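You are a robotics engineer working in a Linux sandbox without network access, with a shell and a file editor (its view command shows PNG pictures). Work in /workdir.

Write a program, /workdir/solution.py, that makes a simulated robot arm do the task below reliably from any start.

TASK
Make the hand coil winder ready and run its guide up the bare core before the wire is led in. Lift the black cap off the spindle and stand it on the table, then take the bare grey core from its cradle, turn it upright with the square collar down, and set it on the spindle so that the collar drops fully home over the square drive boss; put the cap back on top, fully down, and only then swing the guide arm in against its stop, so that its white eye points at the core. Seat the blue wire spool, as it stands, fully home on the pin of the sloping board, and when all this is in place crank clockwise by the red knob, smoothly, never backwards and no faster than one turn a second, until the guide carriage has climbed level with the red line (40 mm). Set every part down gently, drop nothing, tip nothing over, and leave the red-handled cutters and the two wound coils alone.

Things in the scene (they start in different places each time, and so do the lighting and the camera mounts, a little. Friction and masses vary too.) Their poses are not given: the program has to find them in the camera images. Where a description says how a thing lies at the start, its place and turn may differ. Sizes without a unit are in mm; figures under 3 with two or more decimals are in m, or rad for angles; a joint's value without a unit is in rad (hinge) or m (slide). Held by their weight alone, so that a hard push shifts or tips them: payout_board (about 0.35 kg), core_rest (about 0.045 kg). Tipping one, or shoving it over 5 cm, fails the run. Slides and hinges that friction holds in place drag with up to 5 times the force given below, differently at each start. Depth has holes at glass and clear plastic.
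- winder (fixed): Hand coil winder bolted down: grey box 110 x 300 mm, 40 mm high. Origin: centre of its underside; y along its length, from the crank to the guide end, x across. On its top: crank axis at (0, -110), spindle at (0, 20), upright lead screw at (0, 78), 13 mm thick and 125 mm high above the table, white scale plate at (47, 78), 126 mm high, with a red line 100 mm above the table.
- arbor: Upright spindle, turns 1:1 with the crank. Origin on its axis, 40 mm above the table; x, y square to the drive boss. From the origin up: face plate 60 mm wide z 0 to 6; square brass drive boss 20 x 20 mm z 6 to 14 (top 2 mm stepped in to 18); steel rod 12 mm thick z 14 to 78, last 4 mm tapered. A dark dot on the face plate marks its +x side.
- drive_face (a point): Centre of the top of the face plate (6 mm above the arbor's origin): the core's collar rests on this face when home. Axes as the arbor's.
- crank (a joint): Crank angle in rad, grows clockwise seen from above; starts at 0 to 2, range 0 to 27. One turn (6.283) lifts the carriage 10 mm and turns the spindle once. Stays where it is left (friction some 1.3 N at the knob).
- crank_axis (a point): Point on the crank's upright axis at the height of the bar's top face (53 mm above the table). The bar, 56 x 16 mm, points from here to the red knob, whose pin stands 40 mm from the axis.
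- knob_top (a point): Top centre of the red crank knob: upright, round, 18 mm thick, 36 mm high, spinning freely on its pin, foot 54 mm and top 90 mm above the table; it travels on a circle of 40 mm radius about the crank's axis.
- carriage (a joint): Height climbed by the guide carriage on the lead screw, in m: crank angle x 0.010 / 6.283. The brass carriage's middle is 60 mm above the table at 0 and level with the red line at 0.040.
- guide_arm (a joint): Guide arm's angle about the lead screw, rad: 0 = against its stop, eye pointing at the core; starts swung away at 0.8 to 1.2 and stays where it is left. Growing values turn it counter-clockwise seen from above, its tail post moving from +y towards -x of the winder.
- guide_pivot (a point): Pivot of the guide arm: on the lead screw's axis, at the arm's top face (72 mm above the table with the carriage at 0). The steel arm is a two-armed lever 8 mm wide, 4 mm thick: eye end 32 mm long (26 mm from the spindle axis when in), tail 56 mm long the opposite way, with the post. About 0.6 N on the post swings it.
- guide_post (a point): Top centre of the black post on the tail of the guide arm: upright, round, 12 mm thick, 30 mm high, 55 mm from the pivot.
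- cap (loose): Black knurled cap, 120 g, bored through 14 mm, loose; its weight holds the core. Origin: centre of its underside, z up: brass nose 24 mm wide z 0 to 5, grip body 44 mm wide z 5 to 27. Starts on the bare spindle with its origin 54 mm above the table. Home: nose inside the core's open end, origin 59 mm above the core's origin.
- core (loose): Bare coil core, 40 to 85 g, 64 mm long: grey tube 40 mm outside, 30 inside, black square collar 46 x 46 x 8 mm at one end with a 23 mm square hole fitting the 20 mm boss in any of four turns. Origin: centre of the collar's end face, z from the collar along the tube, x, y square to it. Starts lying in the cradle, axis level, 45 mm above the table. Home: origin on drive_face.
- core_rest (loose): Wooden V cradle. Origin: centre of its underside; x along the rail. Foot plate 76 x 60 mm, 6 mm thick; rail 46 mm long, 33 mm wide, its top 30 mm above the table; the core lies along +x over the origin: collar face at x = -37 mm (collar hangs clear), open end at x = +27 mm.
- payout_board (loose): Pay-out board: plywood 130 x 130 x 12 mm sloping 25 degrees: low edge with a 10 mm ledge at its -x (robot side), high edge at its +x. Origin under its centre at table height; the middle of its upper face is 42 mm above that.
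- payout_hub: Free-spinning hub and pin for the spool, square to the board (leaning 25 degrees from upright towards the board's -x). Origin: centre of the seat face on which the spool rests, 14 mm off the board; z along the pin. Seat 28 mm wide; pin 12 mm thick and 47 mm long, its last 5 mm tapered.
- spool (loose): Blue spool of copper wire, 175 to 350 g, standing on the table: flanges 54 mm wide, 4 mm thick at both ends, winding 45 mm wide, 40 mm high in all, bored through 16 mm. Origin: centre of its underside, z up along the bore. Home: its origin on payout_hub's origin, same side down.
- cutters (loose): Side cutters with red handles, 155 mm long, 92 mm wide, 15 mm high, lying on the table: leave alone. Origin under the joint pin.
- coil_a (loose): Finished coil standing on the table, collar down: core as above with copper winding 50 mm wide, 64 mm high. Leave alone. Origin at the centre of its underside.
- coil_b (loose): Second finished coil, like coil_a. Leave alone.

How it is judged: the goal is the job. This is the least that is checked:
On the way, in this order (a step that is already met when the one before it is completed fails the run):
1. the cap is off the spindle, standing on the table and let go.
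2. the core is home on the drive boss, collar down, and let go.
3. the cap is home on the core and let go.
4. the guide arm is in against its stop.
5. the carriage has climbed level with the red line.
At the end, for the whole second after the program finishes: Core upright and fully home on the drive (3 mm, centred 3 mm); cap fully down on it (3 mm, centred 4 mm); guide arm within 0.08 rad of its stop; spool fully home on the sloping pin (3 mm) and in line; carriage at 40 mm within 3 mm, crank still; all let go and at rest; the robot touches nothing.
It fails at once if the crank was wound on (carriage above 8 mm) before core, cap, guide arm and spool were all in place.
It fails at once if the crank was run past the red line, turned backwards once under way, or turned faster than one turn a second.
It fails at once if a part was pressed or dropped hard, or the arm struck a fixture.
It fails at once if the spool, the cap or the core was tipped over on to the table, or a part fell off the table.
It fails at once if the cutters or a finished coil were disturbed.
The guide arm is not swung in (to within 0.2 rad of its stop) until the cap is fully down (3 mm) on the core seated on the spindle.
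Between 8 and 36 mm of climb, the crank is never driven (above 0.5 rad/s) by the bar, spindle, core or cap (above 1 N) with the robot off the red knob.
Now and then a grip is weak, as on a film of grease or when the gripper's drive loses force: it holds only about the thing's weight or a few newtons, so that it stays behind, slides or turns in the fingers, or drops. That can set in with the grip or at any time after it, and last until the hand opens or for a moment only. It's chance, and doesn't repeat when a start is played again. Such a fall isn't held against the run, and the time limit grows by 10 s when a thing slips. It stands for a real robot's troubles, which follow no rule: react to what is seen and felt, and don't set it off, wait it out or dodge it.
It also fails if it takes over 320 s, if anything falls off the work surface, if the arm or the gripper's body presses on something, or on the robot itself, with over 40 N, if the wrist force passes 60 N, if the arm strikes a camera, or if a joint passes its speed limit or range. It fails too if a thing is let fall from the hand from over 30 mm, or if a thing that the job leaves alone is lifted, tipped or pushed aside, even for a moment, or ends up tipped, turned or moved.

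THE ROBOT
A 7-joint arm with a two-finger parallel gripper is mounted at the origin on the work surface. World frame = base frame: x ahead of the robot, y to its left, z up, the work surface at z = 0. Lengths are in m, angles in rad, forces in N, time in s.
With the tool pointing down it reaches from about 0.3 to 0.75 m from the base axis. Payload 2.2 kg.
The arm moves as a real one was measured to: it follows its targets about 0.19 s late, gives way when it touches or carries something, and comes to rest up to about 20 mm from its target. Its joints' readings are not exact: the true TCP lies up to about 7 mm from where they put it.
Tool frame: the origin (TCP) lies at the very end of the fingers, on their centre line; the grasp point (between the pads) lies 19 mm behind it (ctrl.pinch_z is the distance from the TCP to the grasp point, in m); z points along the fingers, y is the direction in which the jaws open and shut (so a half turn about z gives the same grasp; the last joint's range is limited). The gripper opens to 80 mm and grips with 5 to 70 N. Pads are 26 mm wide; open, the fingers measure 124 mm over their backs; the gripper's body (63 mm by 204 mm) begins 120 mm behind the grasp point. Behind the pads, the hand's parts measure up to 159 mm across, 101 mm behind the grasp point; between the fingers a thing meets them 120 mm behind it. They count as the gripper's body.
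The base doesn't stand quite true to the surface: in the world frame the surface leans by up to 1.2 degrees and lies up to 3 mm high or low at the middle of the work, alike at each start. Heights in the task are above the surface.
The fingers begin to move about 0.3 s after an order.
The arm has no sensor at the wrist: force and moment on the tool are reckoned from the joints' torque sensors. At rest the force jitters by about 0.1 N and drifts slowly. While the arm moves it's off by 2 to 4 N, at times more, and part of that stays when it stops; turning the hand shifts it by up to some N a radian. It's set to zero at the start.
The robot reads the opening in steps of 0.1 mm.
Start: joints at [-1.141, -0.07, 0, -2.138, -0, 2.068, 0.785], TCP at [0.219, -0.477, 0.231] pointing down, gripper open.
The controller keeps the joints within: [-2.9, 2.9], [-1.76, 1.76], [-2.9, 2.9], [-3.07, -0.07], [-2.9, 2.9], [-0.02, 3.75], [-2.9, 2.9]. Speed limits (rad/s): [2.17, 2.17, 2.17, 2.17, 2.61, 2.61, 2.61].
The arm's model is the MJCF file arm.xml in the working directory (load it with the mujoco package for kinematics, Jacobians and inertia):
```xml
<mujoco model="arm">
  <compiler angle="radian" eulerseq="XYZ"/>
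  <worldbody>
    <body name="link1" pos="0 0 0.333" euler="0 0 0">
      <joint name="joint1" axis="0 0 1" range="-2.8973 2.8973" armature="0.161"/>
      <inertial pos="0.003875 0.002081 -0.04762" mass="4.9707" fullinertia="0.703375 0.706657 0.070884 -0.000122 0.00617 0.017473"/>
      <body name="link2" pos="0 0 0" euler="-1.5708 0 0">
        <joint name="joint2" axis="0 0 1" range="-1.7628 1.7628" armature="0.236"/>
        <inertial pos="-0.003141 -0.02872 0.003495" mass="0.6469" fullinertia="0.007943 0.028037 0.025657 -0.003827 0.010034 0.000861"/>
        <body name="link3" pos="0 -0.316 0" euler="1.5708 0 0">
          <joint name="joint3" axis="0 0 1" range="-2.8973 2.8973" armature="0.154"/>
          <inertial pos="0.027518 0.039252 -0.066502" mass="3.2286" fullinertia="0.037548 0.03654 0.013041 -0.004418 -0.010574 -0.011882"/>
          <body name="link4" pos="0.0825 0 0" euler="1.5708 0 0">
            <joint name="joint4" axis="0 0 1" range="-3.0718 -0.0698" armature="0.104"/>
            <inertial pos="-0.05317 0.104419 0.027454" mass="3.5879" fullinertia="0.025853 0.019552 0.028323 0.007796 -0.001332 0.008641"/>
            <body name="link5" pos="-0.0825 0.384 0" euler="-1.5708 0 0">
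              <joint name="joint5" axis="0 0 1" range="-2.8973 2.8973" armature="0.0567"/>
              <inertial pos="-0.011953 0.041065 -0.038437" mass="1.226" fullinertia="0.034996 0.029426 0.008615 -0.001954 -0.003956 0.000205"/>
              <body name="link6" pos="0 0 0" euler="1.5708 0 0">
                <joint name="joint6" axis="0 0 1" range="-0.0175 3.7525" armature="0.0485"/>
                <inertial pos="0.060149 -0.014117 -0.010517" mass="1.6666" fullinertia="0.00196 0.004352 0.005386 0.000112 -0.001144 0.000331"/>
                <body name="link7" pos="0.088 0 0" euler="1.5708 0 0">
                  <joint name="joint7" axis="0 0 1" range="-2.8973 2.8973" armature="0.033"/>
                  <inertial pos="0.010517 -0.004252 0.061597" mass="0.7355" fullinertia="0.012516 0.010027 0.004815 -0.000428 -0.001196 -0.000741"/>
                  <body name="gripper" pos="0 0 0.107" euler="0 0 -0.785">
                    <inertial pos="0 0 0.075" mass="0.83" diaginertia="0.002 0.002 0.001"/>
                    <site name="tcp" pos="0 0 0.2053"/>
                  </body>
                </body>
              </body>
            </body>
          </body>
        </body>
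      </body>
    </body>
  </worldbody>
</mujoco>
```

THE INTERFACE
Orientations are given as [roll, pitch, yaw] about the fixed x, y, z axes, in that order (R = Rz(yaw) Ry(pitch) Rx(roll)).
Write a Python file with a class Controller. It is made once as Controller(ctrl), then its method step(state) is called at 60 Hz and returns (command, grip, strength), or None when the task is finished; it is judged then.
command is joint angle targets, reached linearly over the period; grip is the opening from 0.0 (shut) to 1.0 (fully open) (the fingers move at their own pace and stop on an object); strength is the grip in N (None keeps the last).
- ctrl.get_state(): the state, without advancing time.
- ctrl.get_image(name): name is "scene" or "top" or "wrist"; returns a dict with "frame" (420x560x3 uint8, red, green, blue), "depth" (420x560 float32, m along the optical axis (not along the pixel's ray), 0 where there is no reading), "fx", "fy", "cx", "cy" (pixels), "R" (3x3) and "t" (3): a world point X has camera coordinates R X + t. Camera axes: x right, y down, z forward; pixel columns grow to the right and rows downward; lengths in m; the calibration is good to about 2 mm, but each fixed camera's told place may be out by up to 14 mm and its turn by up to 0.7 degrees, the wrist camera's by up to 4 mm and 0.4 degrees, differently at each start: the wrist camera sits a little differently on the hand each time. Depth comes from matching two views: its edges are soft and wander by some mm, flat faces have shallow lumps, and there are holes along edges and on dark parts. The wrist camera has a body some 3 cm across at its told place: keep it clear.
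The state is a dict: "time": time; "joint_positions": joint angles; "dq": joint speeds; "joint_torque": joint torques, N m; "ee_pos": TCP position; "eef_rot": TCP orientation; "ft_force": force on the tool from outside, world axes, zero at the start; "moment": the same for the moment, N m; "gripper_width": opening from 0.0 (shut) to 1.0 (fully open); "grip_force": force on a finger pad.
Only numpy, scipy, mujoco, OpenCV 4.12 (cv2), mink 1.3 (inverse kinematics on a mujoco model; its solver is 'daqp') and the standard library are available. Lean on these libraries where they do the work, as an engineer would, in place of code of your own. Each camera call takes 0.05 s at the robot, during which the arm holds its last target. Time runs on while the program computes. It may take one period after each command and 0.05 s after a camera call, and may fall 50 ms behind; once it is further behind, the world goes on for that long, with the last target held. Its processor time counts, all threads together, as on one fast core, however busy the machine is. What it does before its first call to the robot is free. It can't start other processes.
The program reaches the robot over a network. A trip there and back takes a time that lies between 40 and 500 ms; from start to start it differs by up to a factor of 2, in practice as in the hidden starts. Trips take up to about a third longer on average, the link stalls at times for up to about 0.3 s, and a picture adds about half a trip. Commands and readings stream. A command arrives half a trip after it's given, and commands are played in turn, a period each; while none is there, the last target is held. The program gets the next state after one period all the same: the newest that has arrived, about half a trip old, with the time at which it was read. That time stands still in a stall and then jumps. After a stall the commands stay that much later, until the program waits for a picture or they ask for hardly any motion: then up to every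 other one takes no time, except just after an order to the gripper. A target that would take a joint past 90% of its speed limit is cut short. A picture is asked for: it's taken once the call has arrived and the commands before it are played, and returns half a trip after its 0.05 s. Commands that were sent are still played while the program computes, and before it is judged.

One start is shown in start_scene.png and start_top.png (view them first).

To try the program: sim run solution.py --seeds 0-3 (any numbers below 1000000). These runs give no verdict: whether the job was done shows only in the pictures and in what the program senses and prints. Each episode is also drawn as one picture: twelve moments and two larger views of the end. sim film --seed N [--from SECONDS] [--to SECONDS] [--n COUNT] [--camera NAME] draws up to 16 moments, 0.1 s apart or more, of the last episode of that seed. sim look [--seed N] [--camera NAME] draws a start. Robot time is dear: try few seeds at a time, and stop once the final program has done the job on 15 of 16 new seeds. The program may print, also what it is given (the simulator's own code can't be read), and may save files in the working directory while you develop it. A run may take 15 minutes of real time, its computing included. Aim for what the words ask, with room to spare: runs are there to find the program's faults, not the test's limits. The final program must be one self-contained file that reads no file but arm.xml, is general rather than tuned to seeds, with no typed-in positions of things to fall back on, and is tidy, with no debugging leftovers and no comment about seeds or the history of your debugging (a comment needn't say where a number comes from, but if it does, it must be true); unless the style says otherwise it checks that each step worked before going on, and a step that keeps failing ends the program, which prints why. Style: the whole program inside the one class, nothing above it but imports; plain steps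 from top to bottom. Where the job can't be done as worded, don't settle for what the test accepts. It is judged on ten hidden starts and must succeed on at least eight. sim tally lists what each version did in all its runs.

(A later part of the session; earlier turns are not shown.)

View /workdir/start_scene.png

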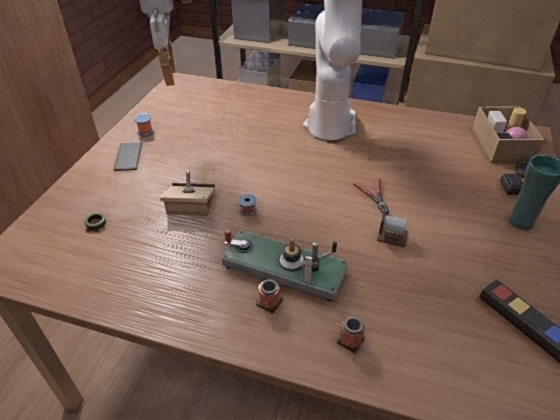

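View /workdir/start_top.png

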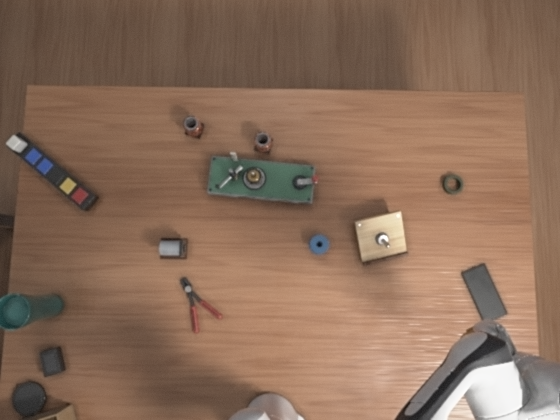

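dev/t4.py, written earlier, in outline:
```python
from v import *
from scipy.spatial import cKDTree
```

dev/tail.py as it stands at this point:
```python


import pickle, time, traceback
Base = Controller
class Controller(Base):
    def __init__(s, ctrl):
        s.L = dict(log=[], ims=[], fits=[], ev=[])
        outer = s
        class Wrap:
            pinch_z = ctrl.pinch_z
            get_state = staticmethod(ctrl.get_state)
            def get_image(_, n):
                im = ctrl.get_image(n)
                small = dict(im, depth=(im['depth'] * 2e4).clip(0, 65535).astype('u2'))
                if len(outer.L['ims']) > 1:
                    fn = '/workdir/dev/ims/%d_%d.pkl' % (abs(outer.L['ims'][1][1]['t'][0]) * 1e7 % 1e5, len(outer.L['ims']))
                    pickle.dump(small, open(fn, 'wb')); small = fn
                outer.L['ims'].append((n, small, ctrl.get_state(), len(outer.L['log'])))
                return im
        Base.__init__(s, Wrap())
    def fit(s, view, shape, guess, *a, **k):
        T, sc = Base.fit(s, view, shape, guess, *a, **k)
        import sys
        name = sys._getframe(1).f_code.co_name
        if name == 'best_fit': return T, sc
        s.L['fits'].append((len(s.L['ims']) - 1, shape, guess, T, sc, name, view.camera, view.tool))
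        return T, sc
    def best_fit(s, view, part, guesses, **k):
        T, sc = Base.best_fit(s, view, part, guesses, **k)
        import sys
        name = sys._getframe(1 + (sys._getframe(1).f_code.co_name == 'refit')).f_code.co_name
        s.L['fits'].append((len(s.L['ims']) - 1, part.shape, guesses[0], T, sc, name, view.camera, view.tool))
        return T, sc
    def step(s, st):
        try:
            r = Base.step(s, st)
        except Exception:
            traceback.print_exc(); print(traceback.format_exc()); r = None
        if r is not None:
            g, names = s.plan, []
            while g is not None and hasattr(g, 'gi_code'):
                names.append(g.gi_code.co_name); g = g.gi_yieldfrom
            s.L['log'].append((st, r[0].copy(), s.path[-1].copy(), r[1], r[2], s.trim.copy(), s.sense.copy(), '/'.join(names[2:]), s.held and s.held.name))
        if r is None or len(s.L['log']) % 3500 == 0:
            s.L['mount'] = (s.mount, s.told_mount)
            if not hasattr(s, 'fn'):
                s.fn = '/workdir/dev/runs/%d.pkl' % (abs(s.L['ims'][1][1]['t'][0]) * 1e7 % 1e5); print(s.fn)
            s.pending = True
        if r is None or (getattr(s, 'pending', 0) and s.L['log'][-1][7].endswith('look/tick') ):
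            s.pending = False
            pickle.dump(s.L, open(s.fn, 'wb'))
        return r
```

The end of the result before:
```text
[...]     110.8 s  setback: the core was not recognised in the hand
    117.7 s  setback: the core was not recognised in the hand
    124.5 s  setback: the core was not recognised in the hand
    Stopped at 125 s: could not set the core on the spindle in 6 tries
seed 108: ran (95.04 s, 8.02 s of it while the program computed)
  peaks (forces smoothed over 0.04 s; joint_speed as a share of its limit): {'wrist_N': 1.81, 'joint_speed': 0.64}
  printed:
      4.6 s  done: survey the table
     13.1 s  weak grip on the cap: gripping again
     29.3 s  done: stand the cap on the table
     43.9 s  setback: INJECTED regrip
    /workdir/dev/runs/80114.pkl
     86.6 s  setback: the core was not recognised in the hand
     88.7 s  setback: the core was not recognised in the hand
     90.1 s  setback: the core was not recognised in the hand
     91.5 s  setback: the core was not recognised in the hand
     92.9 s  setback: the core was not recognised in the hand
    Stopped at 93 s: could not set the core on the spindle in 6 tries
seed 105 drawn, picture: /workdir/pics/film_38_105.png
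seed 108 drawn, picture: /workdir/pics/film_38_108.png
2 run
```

```bash
cd /workdir && python dev/v.py 41126 tf 40 126; cp dev/m.png dev/a.png; python dev/v.py 80114 tf 44 126
```

View /workdir/dev/a.png

View /workdir/dev/m.png

```text
12  41.6 CORE   judged     sc 0.68 [504.4 247.2 169.7] [-0.398  0.917 -0.011] yaw -2.732 
12  41.6 CORE   fit_hold   sc 0.68 [504.4 247.2 169.7] [-0.398  0.917 -0.011] yaw -2.732 ('hand', array([-30.5,   0.2,   8.3]), array([ 0.752, -0.009, -0.659]))
13  46.5 CORE   judged     sc 0.74 [469.4 157.8  12.6] [-0.014  0.006  1.   ] yaw -3.130 
13  46.5 CORE   fit_hold   sc 0.74 [469.4 157.8  12.6] [-0.014  0.006  1.   ] yaw -3.130 ('hand', array([-30.8,  -0.1,   8.2]), array([ 0.754, -0.002, -0.657]))
14  51.4 CORE   judged     sc 0.61 [472.6 157.7  -7.1] [-0.023  0.048  0.999] yaw 3.068 
14  51.4 CORE   fit_hold   sc 0.61 [472.6 157.7  -7.1] [-0.023  0.048  0.999] yaw 3.068 ('hand', array([-31.7,   0.4,   7.4]), array([ 0.767, -0.009, -0.641]))
15  57.3 CORE   judged     sc 0.09 [465.7 -73.8 -23.4] [-0.018  0.024  1.   ] yaw -0.687 
15  57.3 CORE   recognise  sc 0.00 [493.2 272.6  21.9] [ 0.008 -0.063 -0.998] yaw 1.044 
17  65.3 CORE   judged     sc 0.44 [502.6 279.3  23.2] [ 0.039  0.002 -0.999] yaw 0.349 
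17  65.3 CORE   recognise  sc 0.44 [477.5 164.3  -3.4] [-0.032  0.013  0.999] yaw -0.008 
18  68.3 CORE   judged     sc 0.74 [476.5 164.   -3.6] [-0.024  0.01   1.   ] yaw -0.004 
18  68.3 CORE   pick       sc 0.58 [476.5 164.   -3.6] [-0.023  0.01   1.   ] yaw -0.004 
19  75.6 CORE   judged     sc 0.43 [472.6 166.6 149.1] [ 0.044 -0.015  0.999] yaw -0.006 
19  75.6 CORE   fit_hold   sc 0.43 [471.1 167.1 149.7] [ 0.075 -0.028  0.997] yaw 0.003 ('hand', array([-1.1, -0.7, 29.9]), array([ 0.101, -0.03 , -0.994]))
20  81.2 CORE   judged     sc 0.42 [608.1  -8.1 137.9] [ 0.057 -0.072  0.996] yaw 2.425 
20  81.2 CORE   fit_hold   sc 0.37 [608.1  -8.1 137.9] [ 0.057 -0.072  0.996] yaw 2.425 ('hand', array([ 4. , -4.4, 31.3]), array([-0.005,  0.025, -1.   ]))
20  81.2 WINDER fit_winder sc 0.67 [612.  -10.1   1.2] [-0.026  0.023  0.999] yaw -0.003 
20  81.2 ARBOR  fit_arbor  sc 0.73 [610.9  10.8  46.8] [-0.026  0.023  0.999] yaw -0.645 
21 102.0 CORE   judged     sc 0.40 [608.8  14.3 149. ] [-0.016  0.008  1.   ] yaw 2.508 
21 102.0 CORE   fit_hold   sc 0.37 [608.8  14.2 149. ] [-0.018  0.007  1.   ] yaw 2.507 ('hand', array([ 4.8, -4.5, 31. ]), array([-0.021,  0.028, -0.999]))
22 104.5 CORE   judged     sc 0.37 [616.  -12.4 137.4] [-0.025  0.01   1.   ] yaw 2.458 
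22 104.5 CORE   fit_hold   sc 0.34 [616.  -12.4 137.5] [-0.022  0.014  1.   ] yaw 2.455 ('hand', array([ 5.3, -4.1, 31.1]), array([-0.029,  0.028, -0.999]))
23 106.6 CORE   judged     sc 0.39 [616.2 -13.  148.2] [-0.024  0.023  0.999] yaw 2.512 
23 106.6 CORE   fit_hold   sc 0.35 [616.2 -13.  148.2] [-0.024  0.023  0.999] yaw 2.512 ('hand', array([ 4.9, -4.5, 30.9]), array([-0.022,  0.029, -0.999]))
24 110.8 CORE   judged     sc 0.35 [467.2 136.4  13.4] [-0.034  0.014  0.999] yaw 2.914 
24 110.8 CORE   fit_hold   sc 0.32 [467.2 136.4  13.4] [-0.034  0.014  0.999] yaw 2.914 ('hand', array([ 5.1, -4. , 31. ]), array([-0.023,  0.018, -1.   ]))
25 114.3 CORE   judged     sc 0.42 [467.4 136.1 148.4] [-0.036  0.014  0.999] yaw 2.911 
25 114.3 CORE   fit_hold   sc 0.38 [467.4 136.1 148.4] [-0.036  0.014  0.999] yaw 2.911 ('hand', array([ 5. , -3.9, 30.9]), array([-0.022,  0.018, -1.   ]))
26 117.7 CORE   judged     sc 0.36 [437.9 135.5  15.5] [-0.022  0.015  1.   ] yaw 2.880 
26 117.7 CORE   fit_hold   sc 0.33 [437.9 135.5  15.5] [-0.022  0.015  1.   ] yaw 2.881 ('hand', array([ 5. , -3.9, 30.9]), array([-0.024,  0.02 , -1.   ]))
27 121.2 CORE   judged     sc 0.47 [442.3 134.2 149.1] [-0.104  0.043  0.994] yaw 2.880 
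27 121.2 CORE   fit_hold   sc 0.43 [443.2 133.1 149.7] [-0.12   0.074  0.99 ] yaw 2.855 ('hand', array([-0.1, -1.3, 30.1]), array([ 0.082, -0.019, -0.996]))
28 124.5 CORE   judged     sc 0.35 [432.8 136.9  15.3] [ 0.066 -0.029  0.997] yaw 2.859 
28 124.5 CORE   fit_hold   sc 0.32 [432.8 136.9  15.3] [ 0.066 -0.029  0.997] yaw 2.859 ('hand', array([ 4.4, -4. , 31. ]), array([-0.012,  0.021, -1.   ]))
12  45.2 CORE   judged     sc 0.56 [521.9 244.4 171.3] [ 0.025  1.    -0.019] yaw 3.116 
12  45.2 CORE   fit_hold   sc 0.60 [522.1 244.5 170.9] [ 0.022  1.    -0.012] yaw 3.119 ('hand', array([-31. ,  -0.5,   8. ]), array([ 0.754,  0.007, -0.656]))
13  50.4 CORE   judged     sc 0.65 [418.8 272.9   9. ] [-0.03   0.007  1.   ] yaw -2.622 
13  50.4 CORE   fit_hold   sc 0.67 [418.8 273.2   9. ] [-0.032  0.004  0.999] yaw -2.630 ('hand', array([-31.1,  -0.4,   8.3]), array([ 0.753,  0.006, -0.658]))
14  55.6 CORE   judged     sc 0.59 [420.2 271.6 -10.9] [-0.014  0.059  0.998] yaw -2.566 
14  55.6 CORE   fit_hold   sc 0.59 [420.2 271.6 -10.9] [-0.014  0.059  0.998] yaw -2.566 ('hand', array([-32.2,  -1.3,   7.1]), array([ 0.769,  0.019, -0.639]))
15  61.9 CORE   judged     sc 0.48 [536.7 280.3  21.9] [-0.027 -0.    -1.   ] yaw -0.035 
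15  61.9 CORE   recognise  sc 0.00 [536.7 280.3  21.9] [-0.018  0.006 -1.   ] yaw -0.033 
17  70.6 CORE   judged     sc 0.51 [536.1 280.8  22.1] [ 0.041 -0.036 -0.999] yaw -0.027 
17  70.6 CORE   recognise  sc 0.49 [424.9 277.4  -8. ] [-0.031  0.014  0.999] yaw 0.492 
18  73.8 CORE   judged     sc 0.75 [424.  277.5  -7.9] [-0.02   0.008  1.   ] yaw 0.494 
18  73.8 CORE   pick       sc 0.64 [424.  277.5  -8. ] [-0.023  0.009  1.   ] yaw 0.494 
19  81.3 CORE   judged     sc 0.40 [423.3 282.3 146.5] [-0.043 -0.013  0.999] yaw 0.477 
19  81.3 CORE   fit_hold   sc 0.41 [421.5 281.5 146. ] [-0.057 -0.005  0.998] yaw 0.481 ('hand', array([ 1.2, -2.8, 32.1]), array([-0.024,  0.027, -0.999]))
20  86.6 CORE   judged     sc 0.38 [691.9  53.7 137.7] [-0.033  0.089  0.995] yaw 2.620 
20  86.6 CORE   fit_hold   sc 0.32 [691.9  53.7 137.7] [-0.033  0.089  0.995] yaw 2.620 ('hand', array([ 1.7, -3.5, 31.1]), array([ 0.05 ,  0.027, -0.998]))
21  88.7 CORE   judged     sc 0.36 [692.8  54.3 148.1] [-0.03   0.092  0.995] yaw 2.625 
21  88.7 CORE   fit_hold   sc 0.30 [692.8  54.3 148.1] [-0.03   0.092  0.995] yaw 2.625 ('hand', array([ 1.6, -3.6, 31.1]), array([ 0.054,  0.03 , -0.998]))
22  90.1 CORE   judged     sc 0.38 [693.2  54.2 148.3] [-0.037  0.094  0.995] yaw 2.617 
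22  90.1 CORE   fit_hold   sc 0.31 [693.2  54.2 148.3] [-0.037  0.094  0.995] yaw 2.617 ('hand', array([ 1.4, -3.2, 31.1]), array([ 0.057,  0.024, -0.998]))
23  91.5 CORE   judged     sc 0.37 [693.4  54.1 148.2] [-0.045  0.092  0.995] yaw 2.619 
23  91.5 CORE   fit_hold   sc 0.31 [693.4  54.1 148.2] [-0.045  0.092  0.995] yaw 2.619 ('hand', array([ 1.4, -3. , 31.2]), array([ 0.056,  0.015, -0.998]))
24  92.9 CORE   judged     sc 0.33 [692.6  55.7 147.7] [-0.039  0.05   0.998] yaw 2.630 
24  92.9 CORE   fit_hold   sc 0.30 [691.9  55.3 147.6] [-0.028  0.057  0.998] yaw 2.605 ('hand', array([ 2.7, -4.3, 31.6]), array([ 0.018,  0.028, -0.999]))
```

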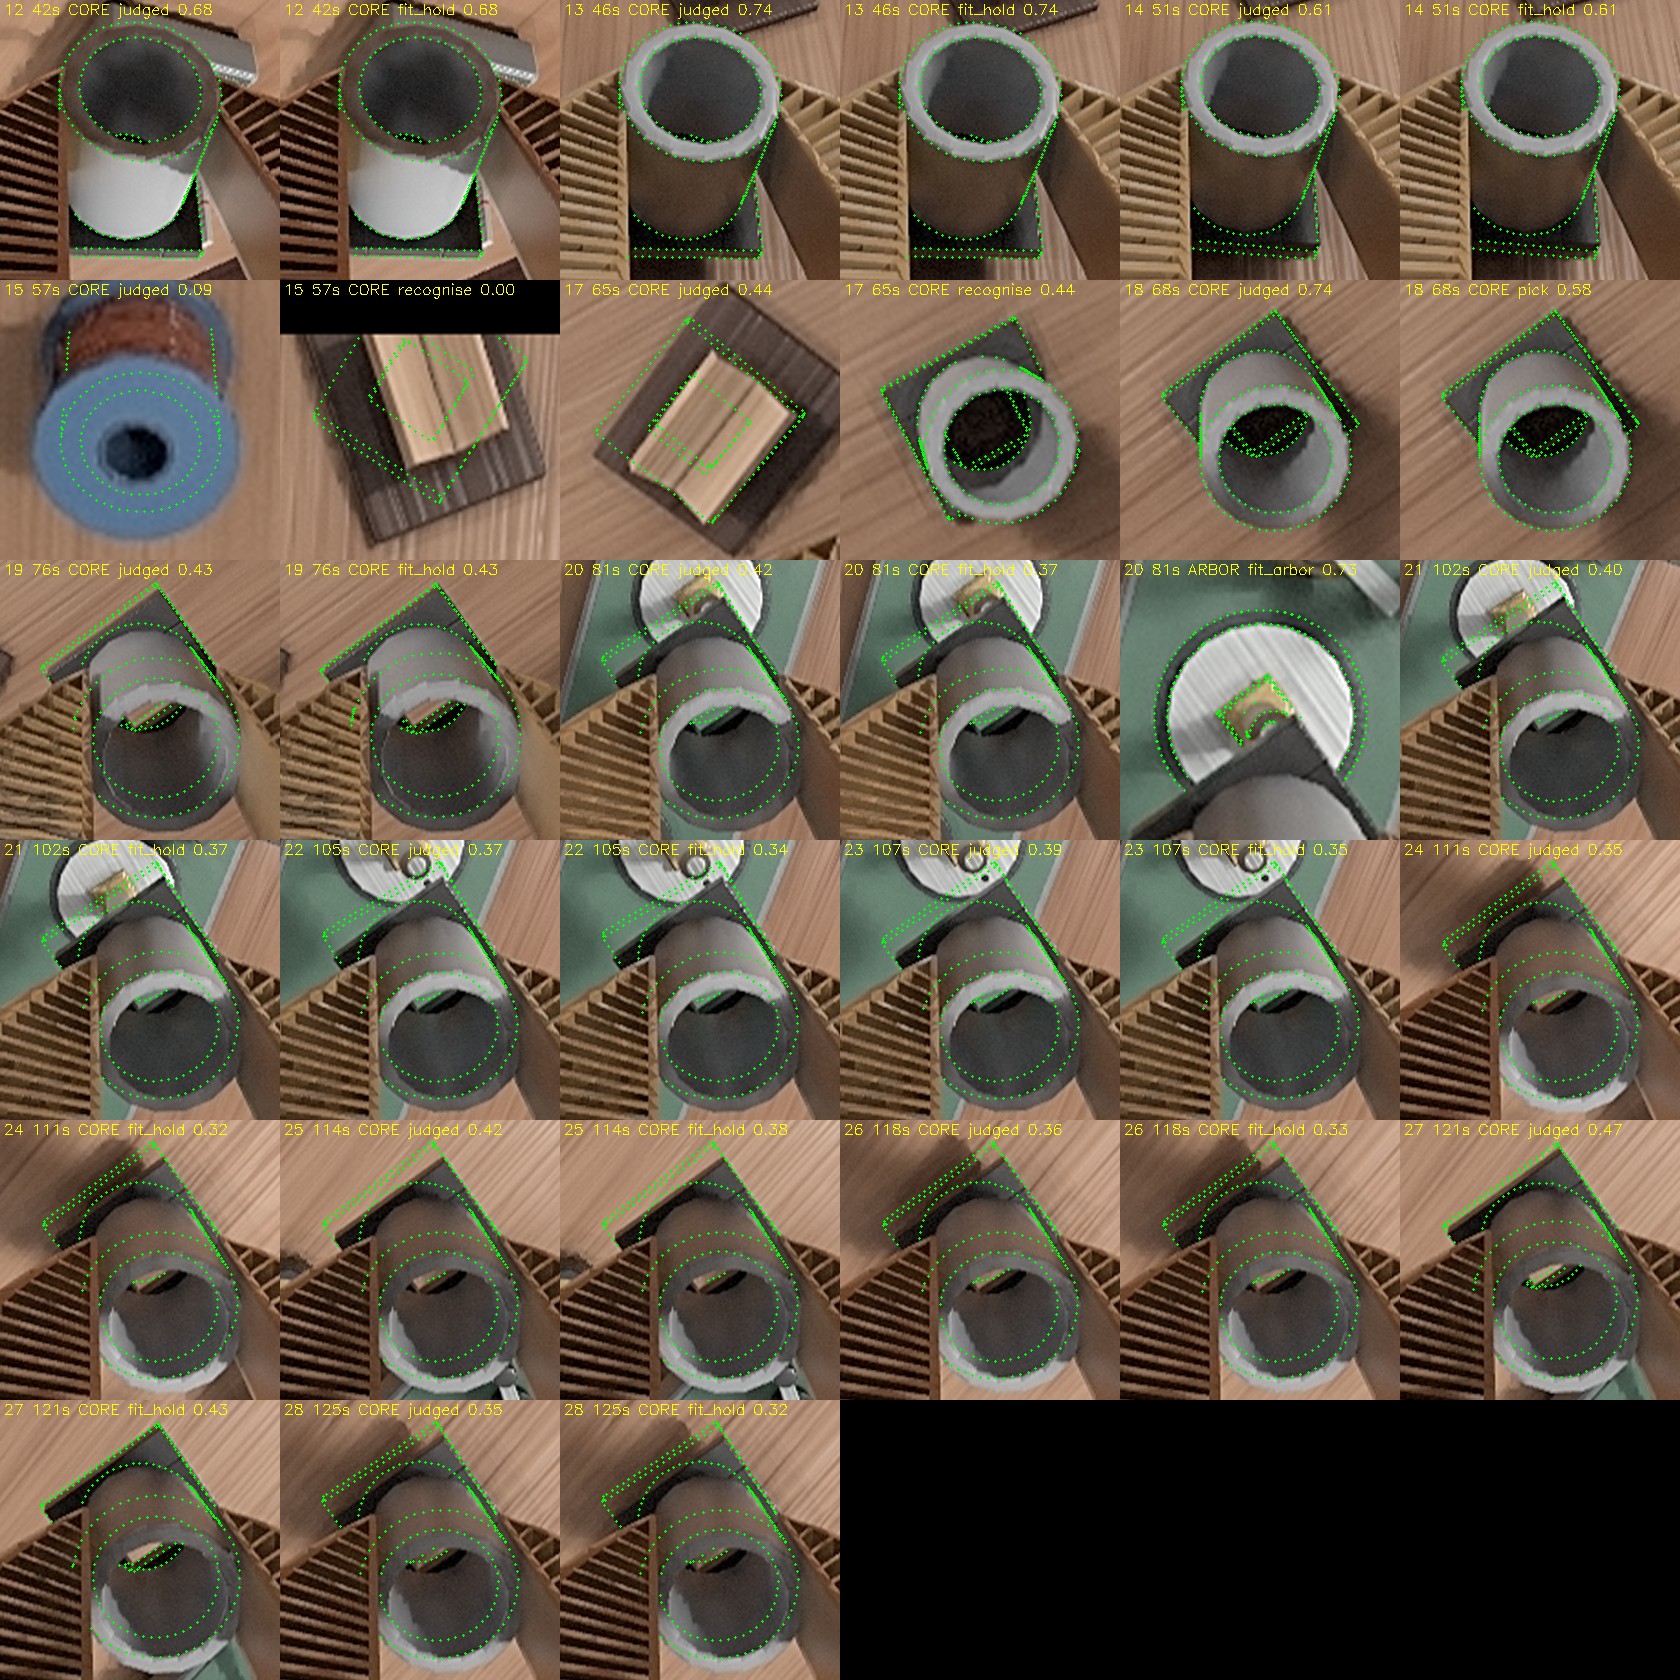

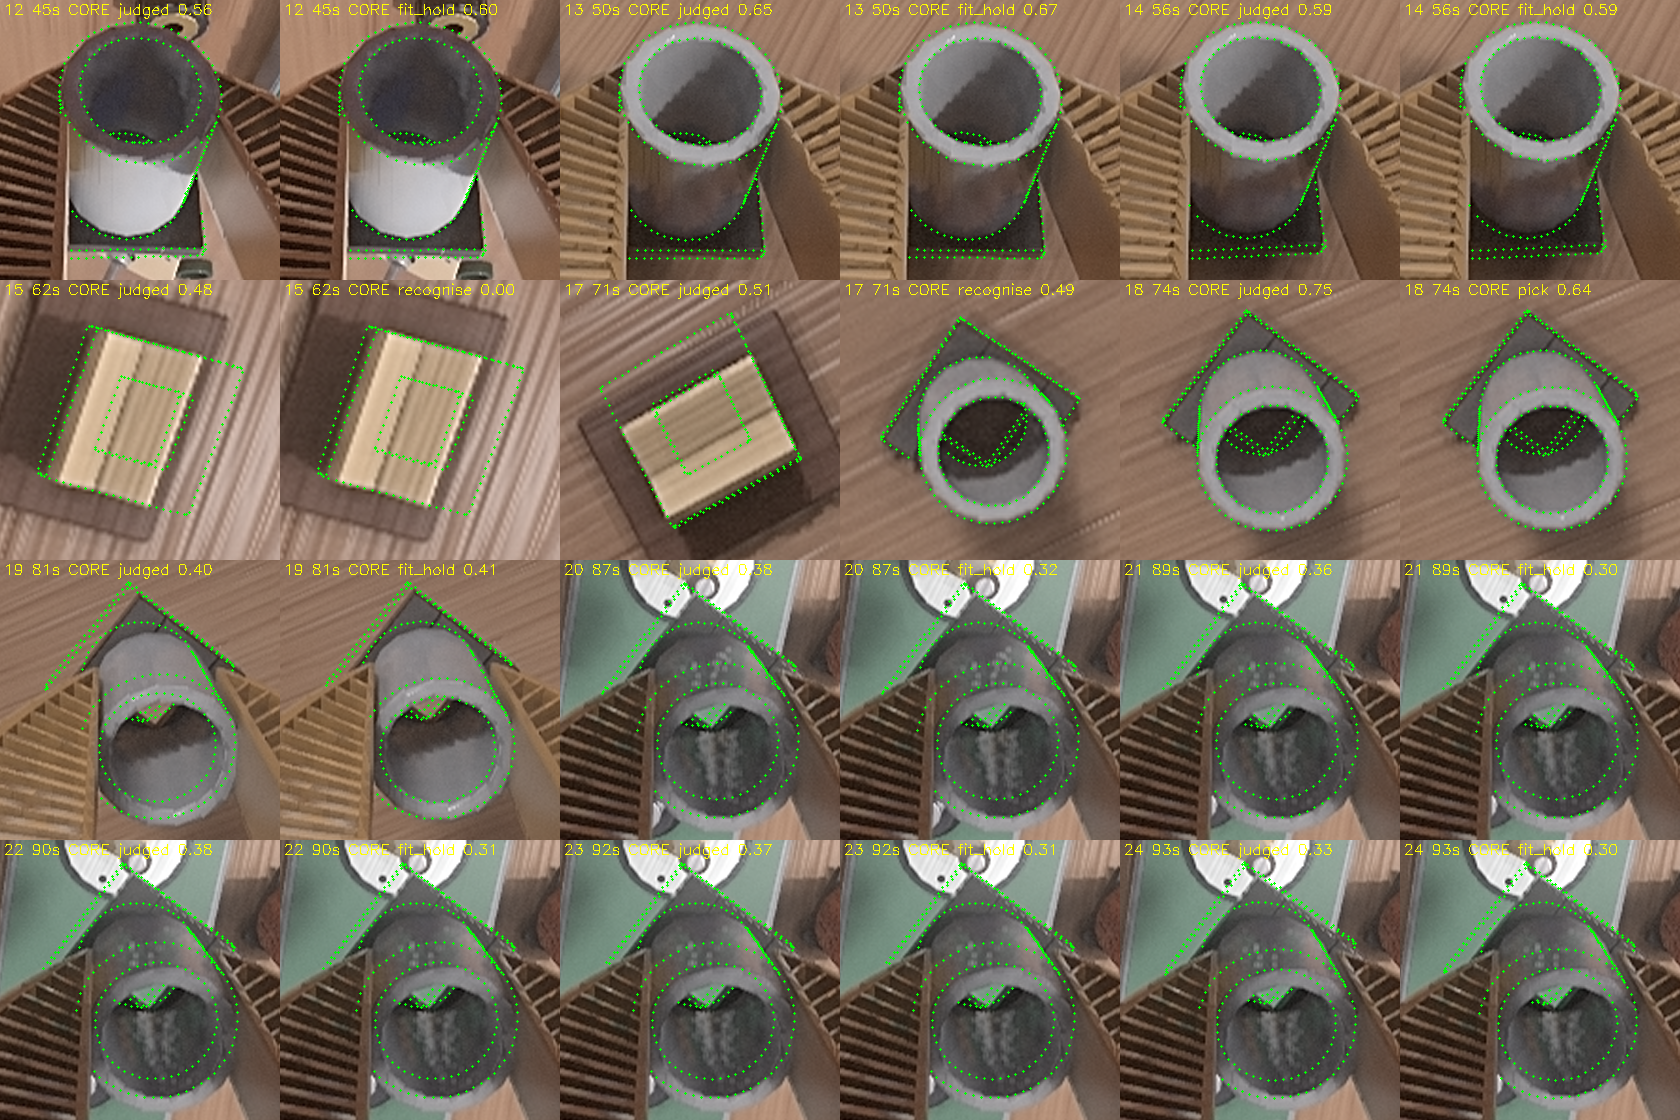

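```bash
cd /workdir && sed -i "s/if name == 'best_fit': return/if name in ('best_fit', 'judged'): return/" dev/tail.py && cat > dev/t10.py <<'E'
from t4 import *
o=[]
for k in (41126,80114):
    L,c,view,F=setup(k);T=[f for f in F if f[0]==18 and f[5]=='pick'][0][3]
    for i in(15,17,19):
        w=view(i);a=w.colour.astype('u1')[...,::-1].copy();o.append(a)
        b=cv2.applyColorMap(np.uint8(np.nan_to_num((w.height-(.14 if i==19 else 0))/.075).clip(0,1)*255),cv2.COLORMAP_JET);b[~w.raised]//=3;o.append(b)
sheet([cv2.resize(a,(490,368)) for a in o],'dev/m.png',4)
E
python dev/t10.py
```

View /workdir/dev/m.png

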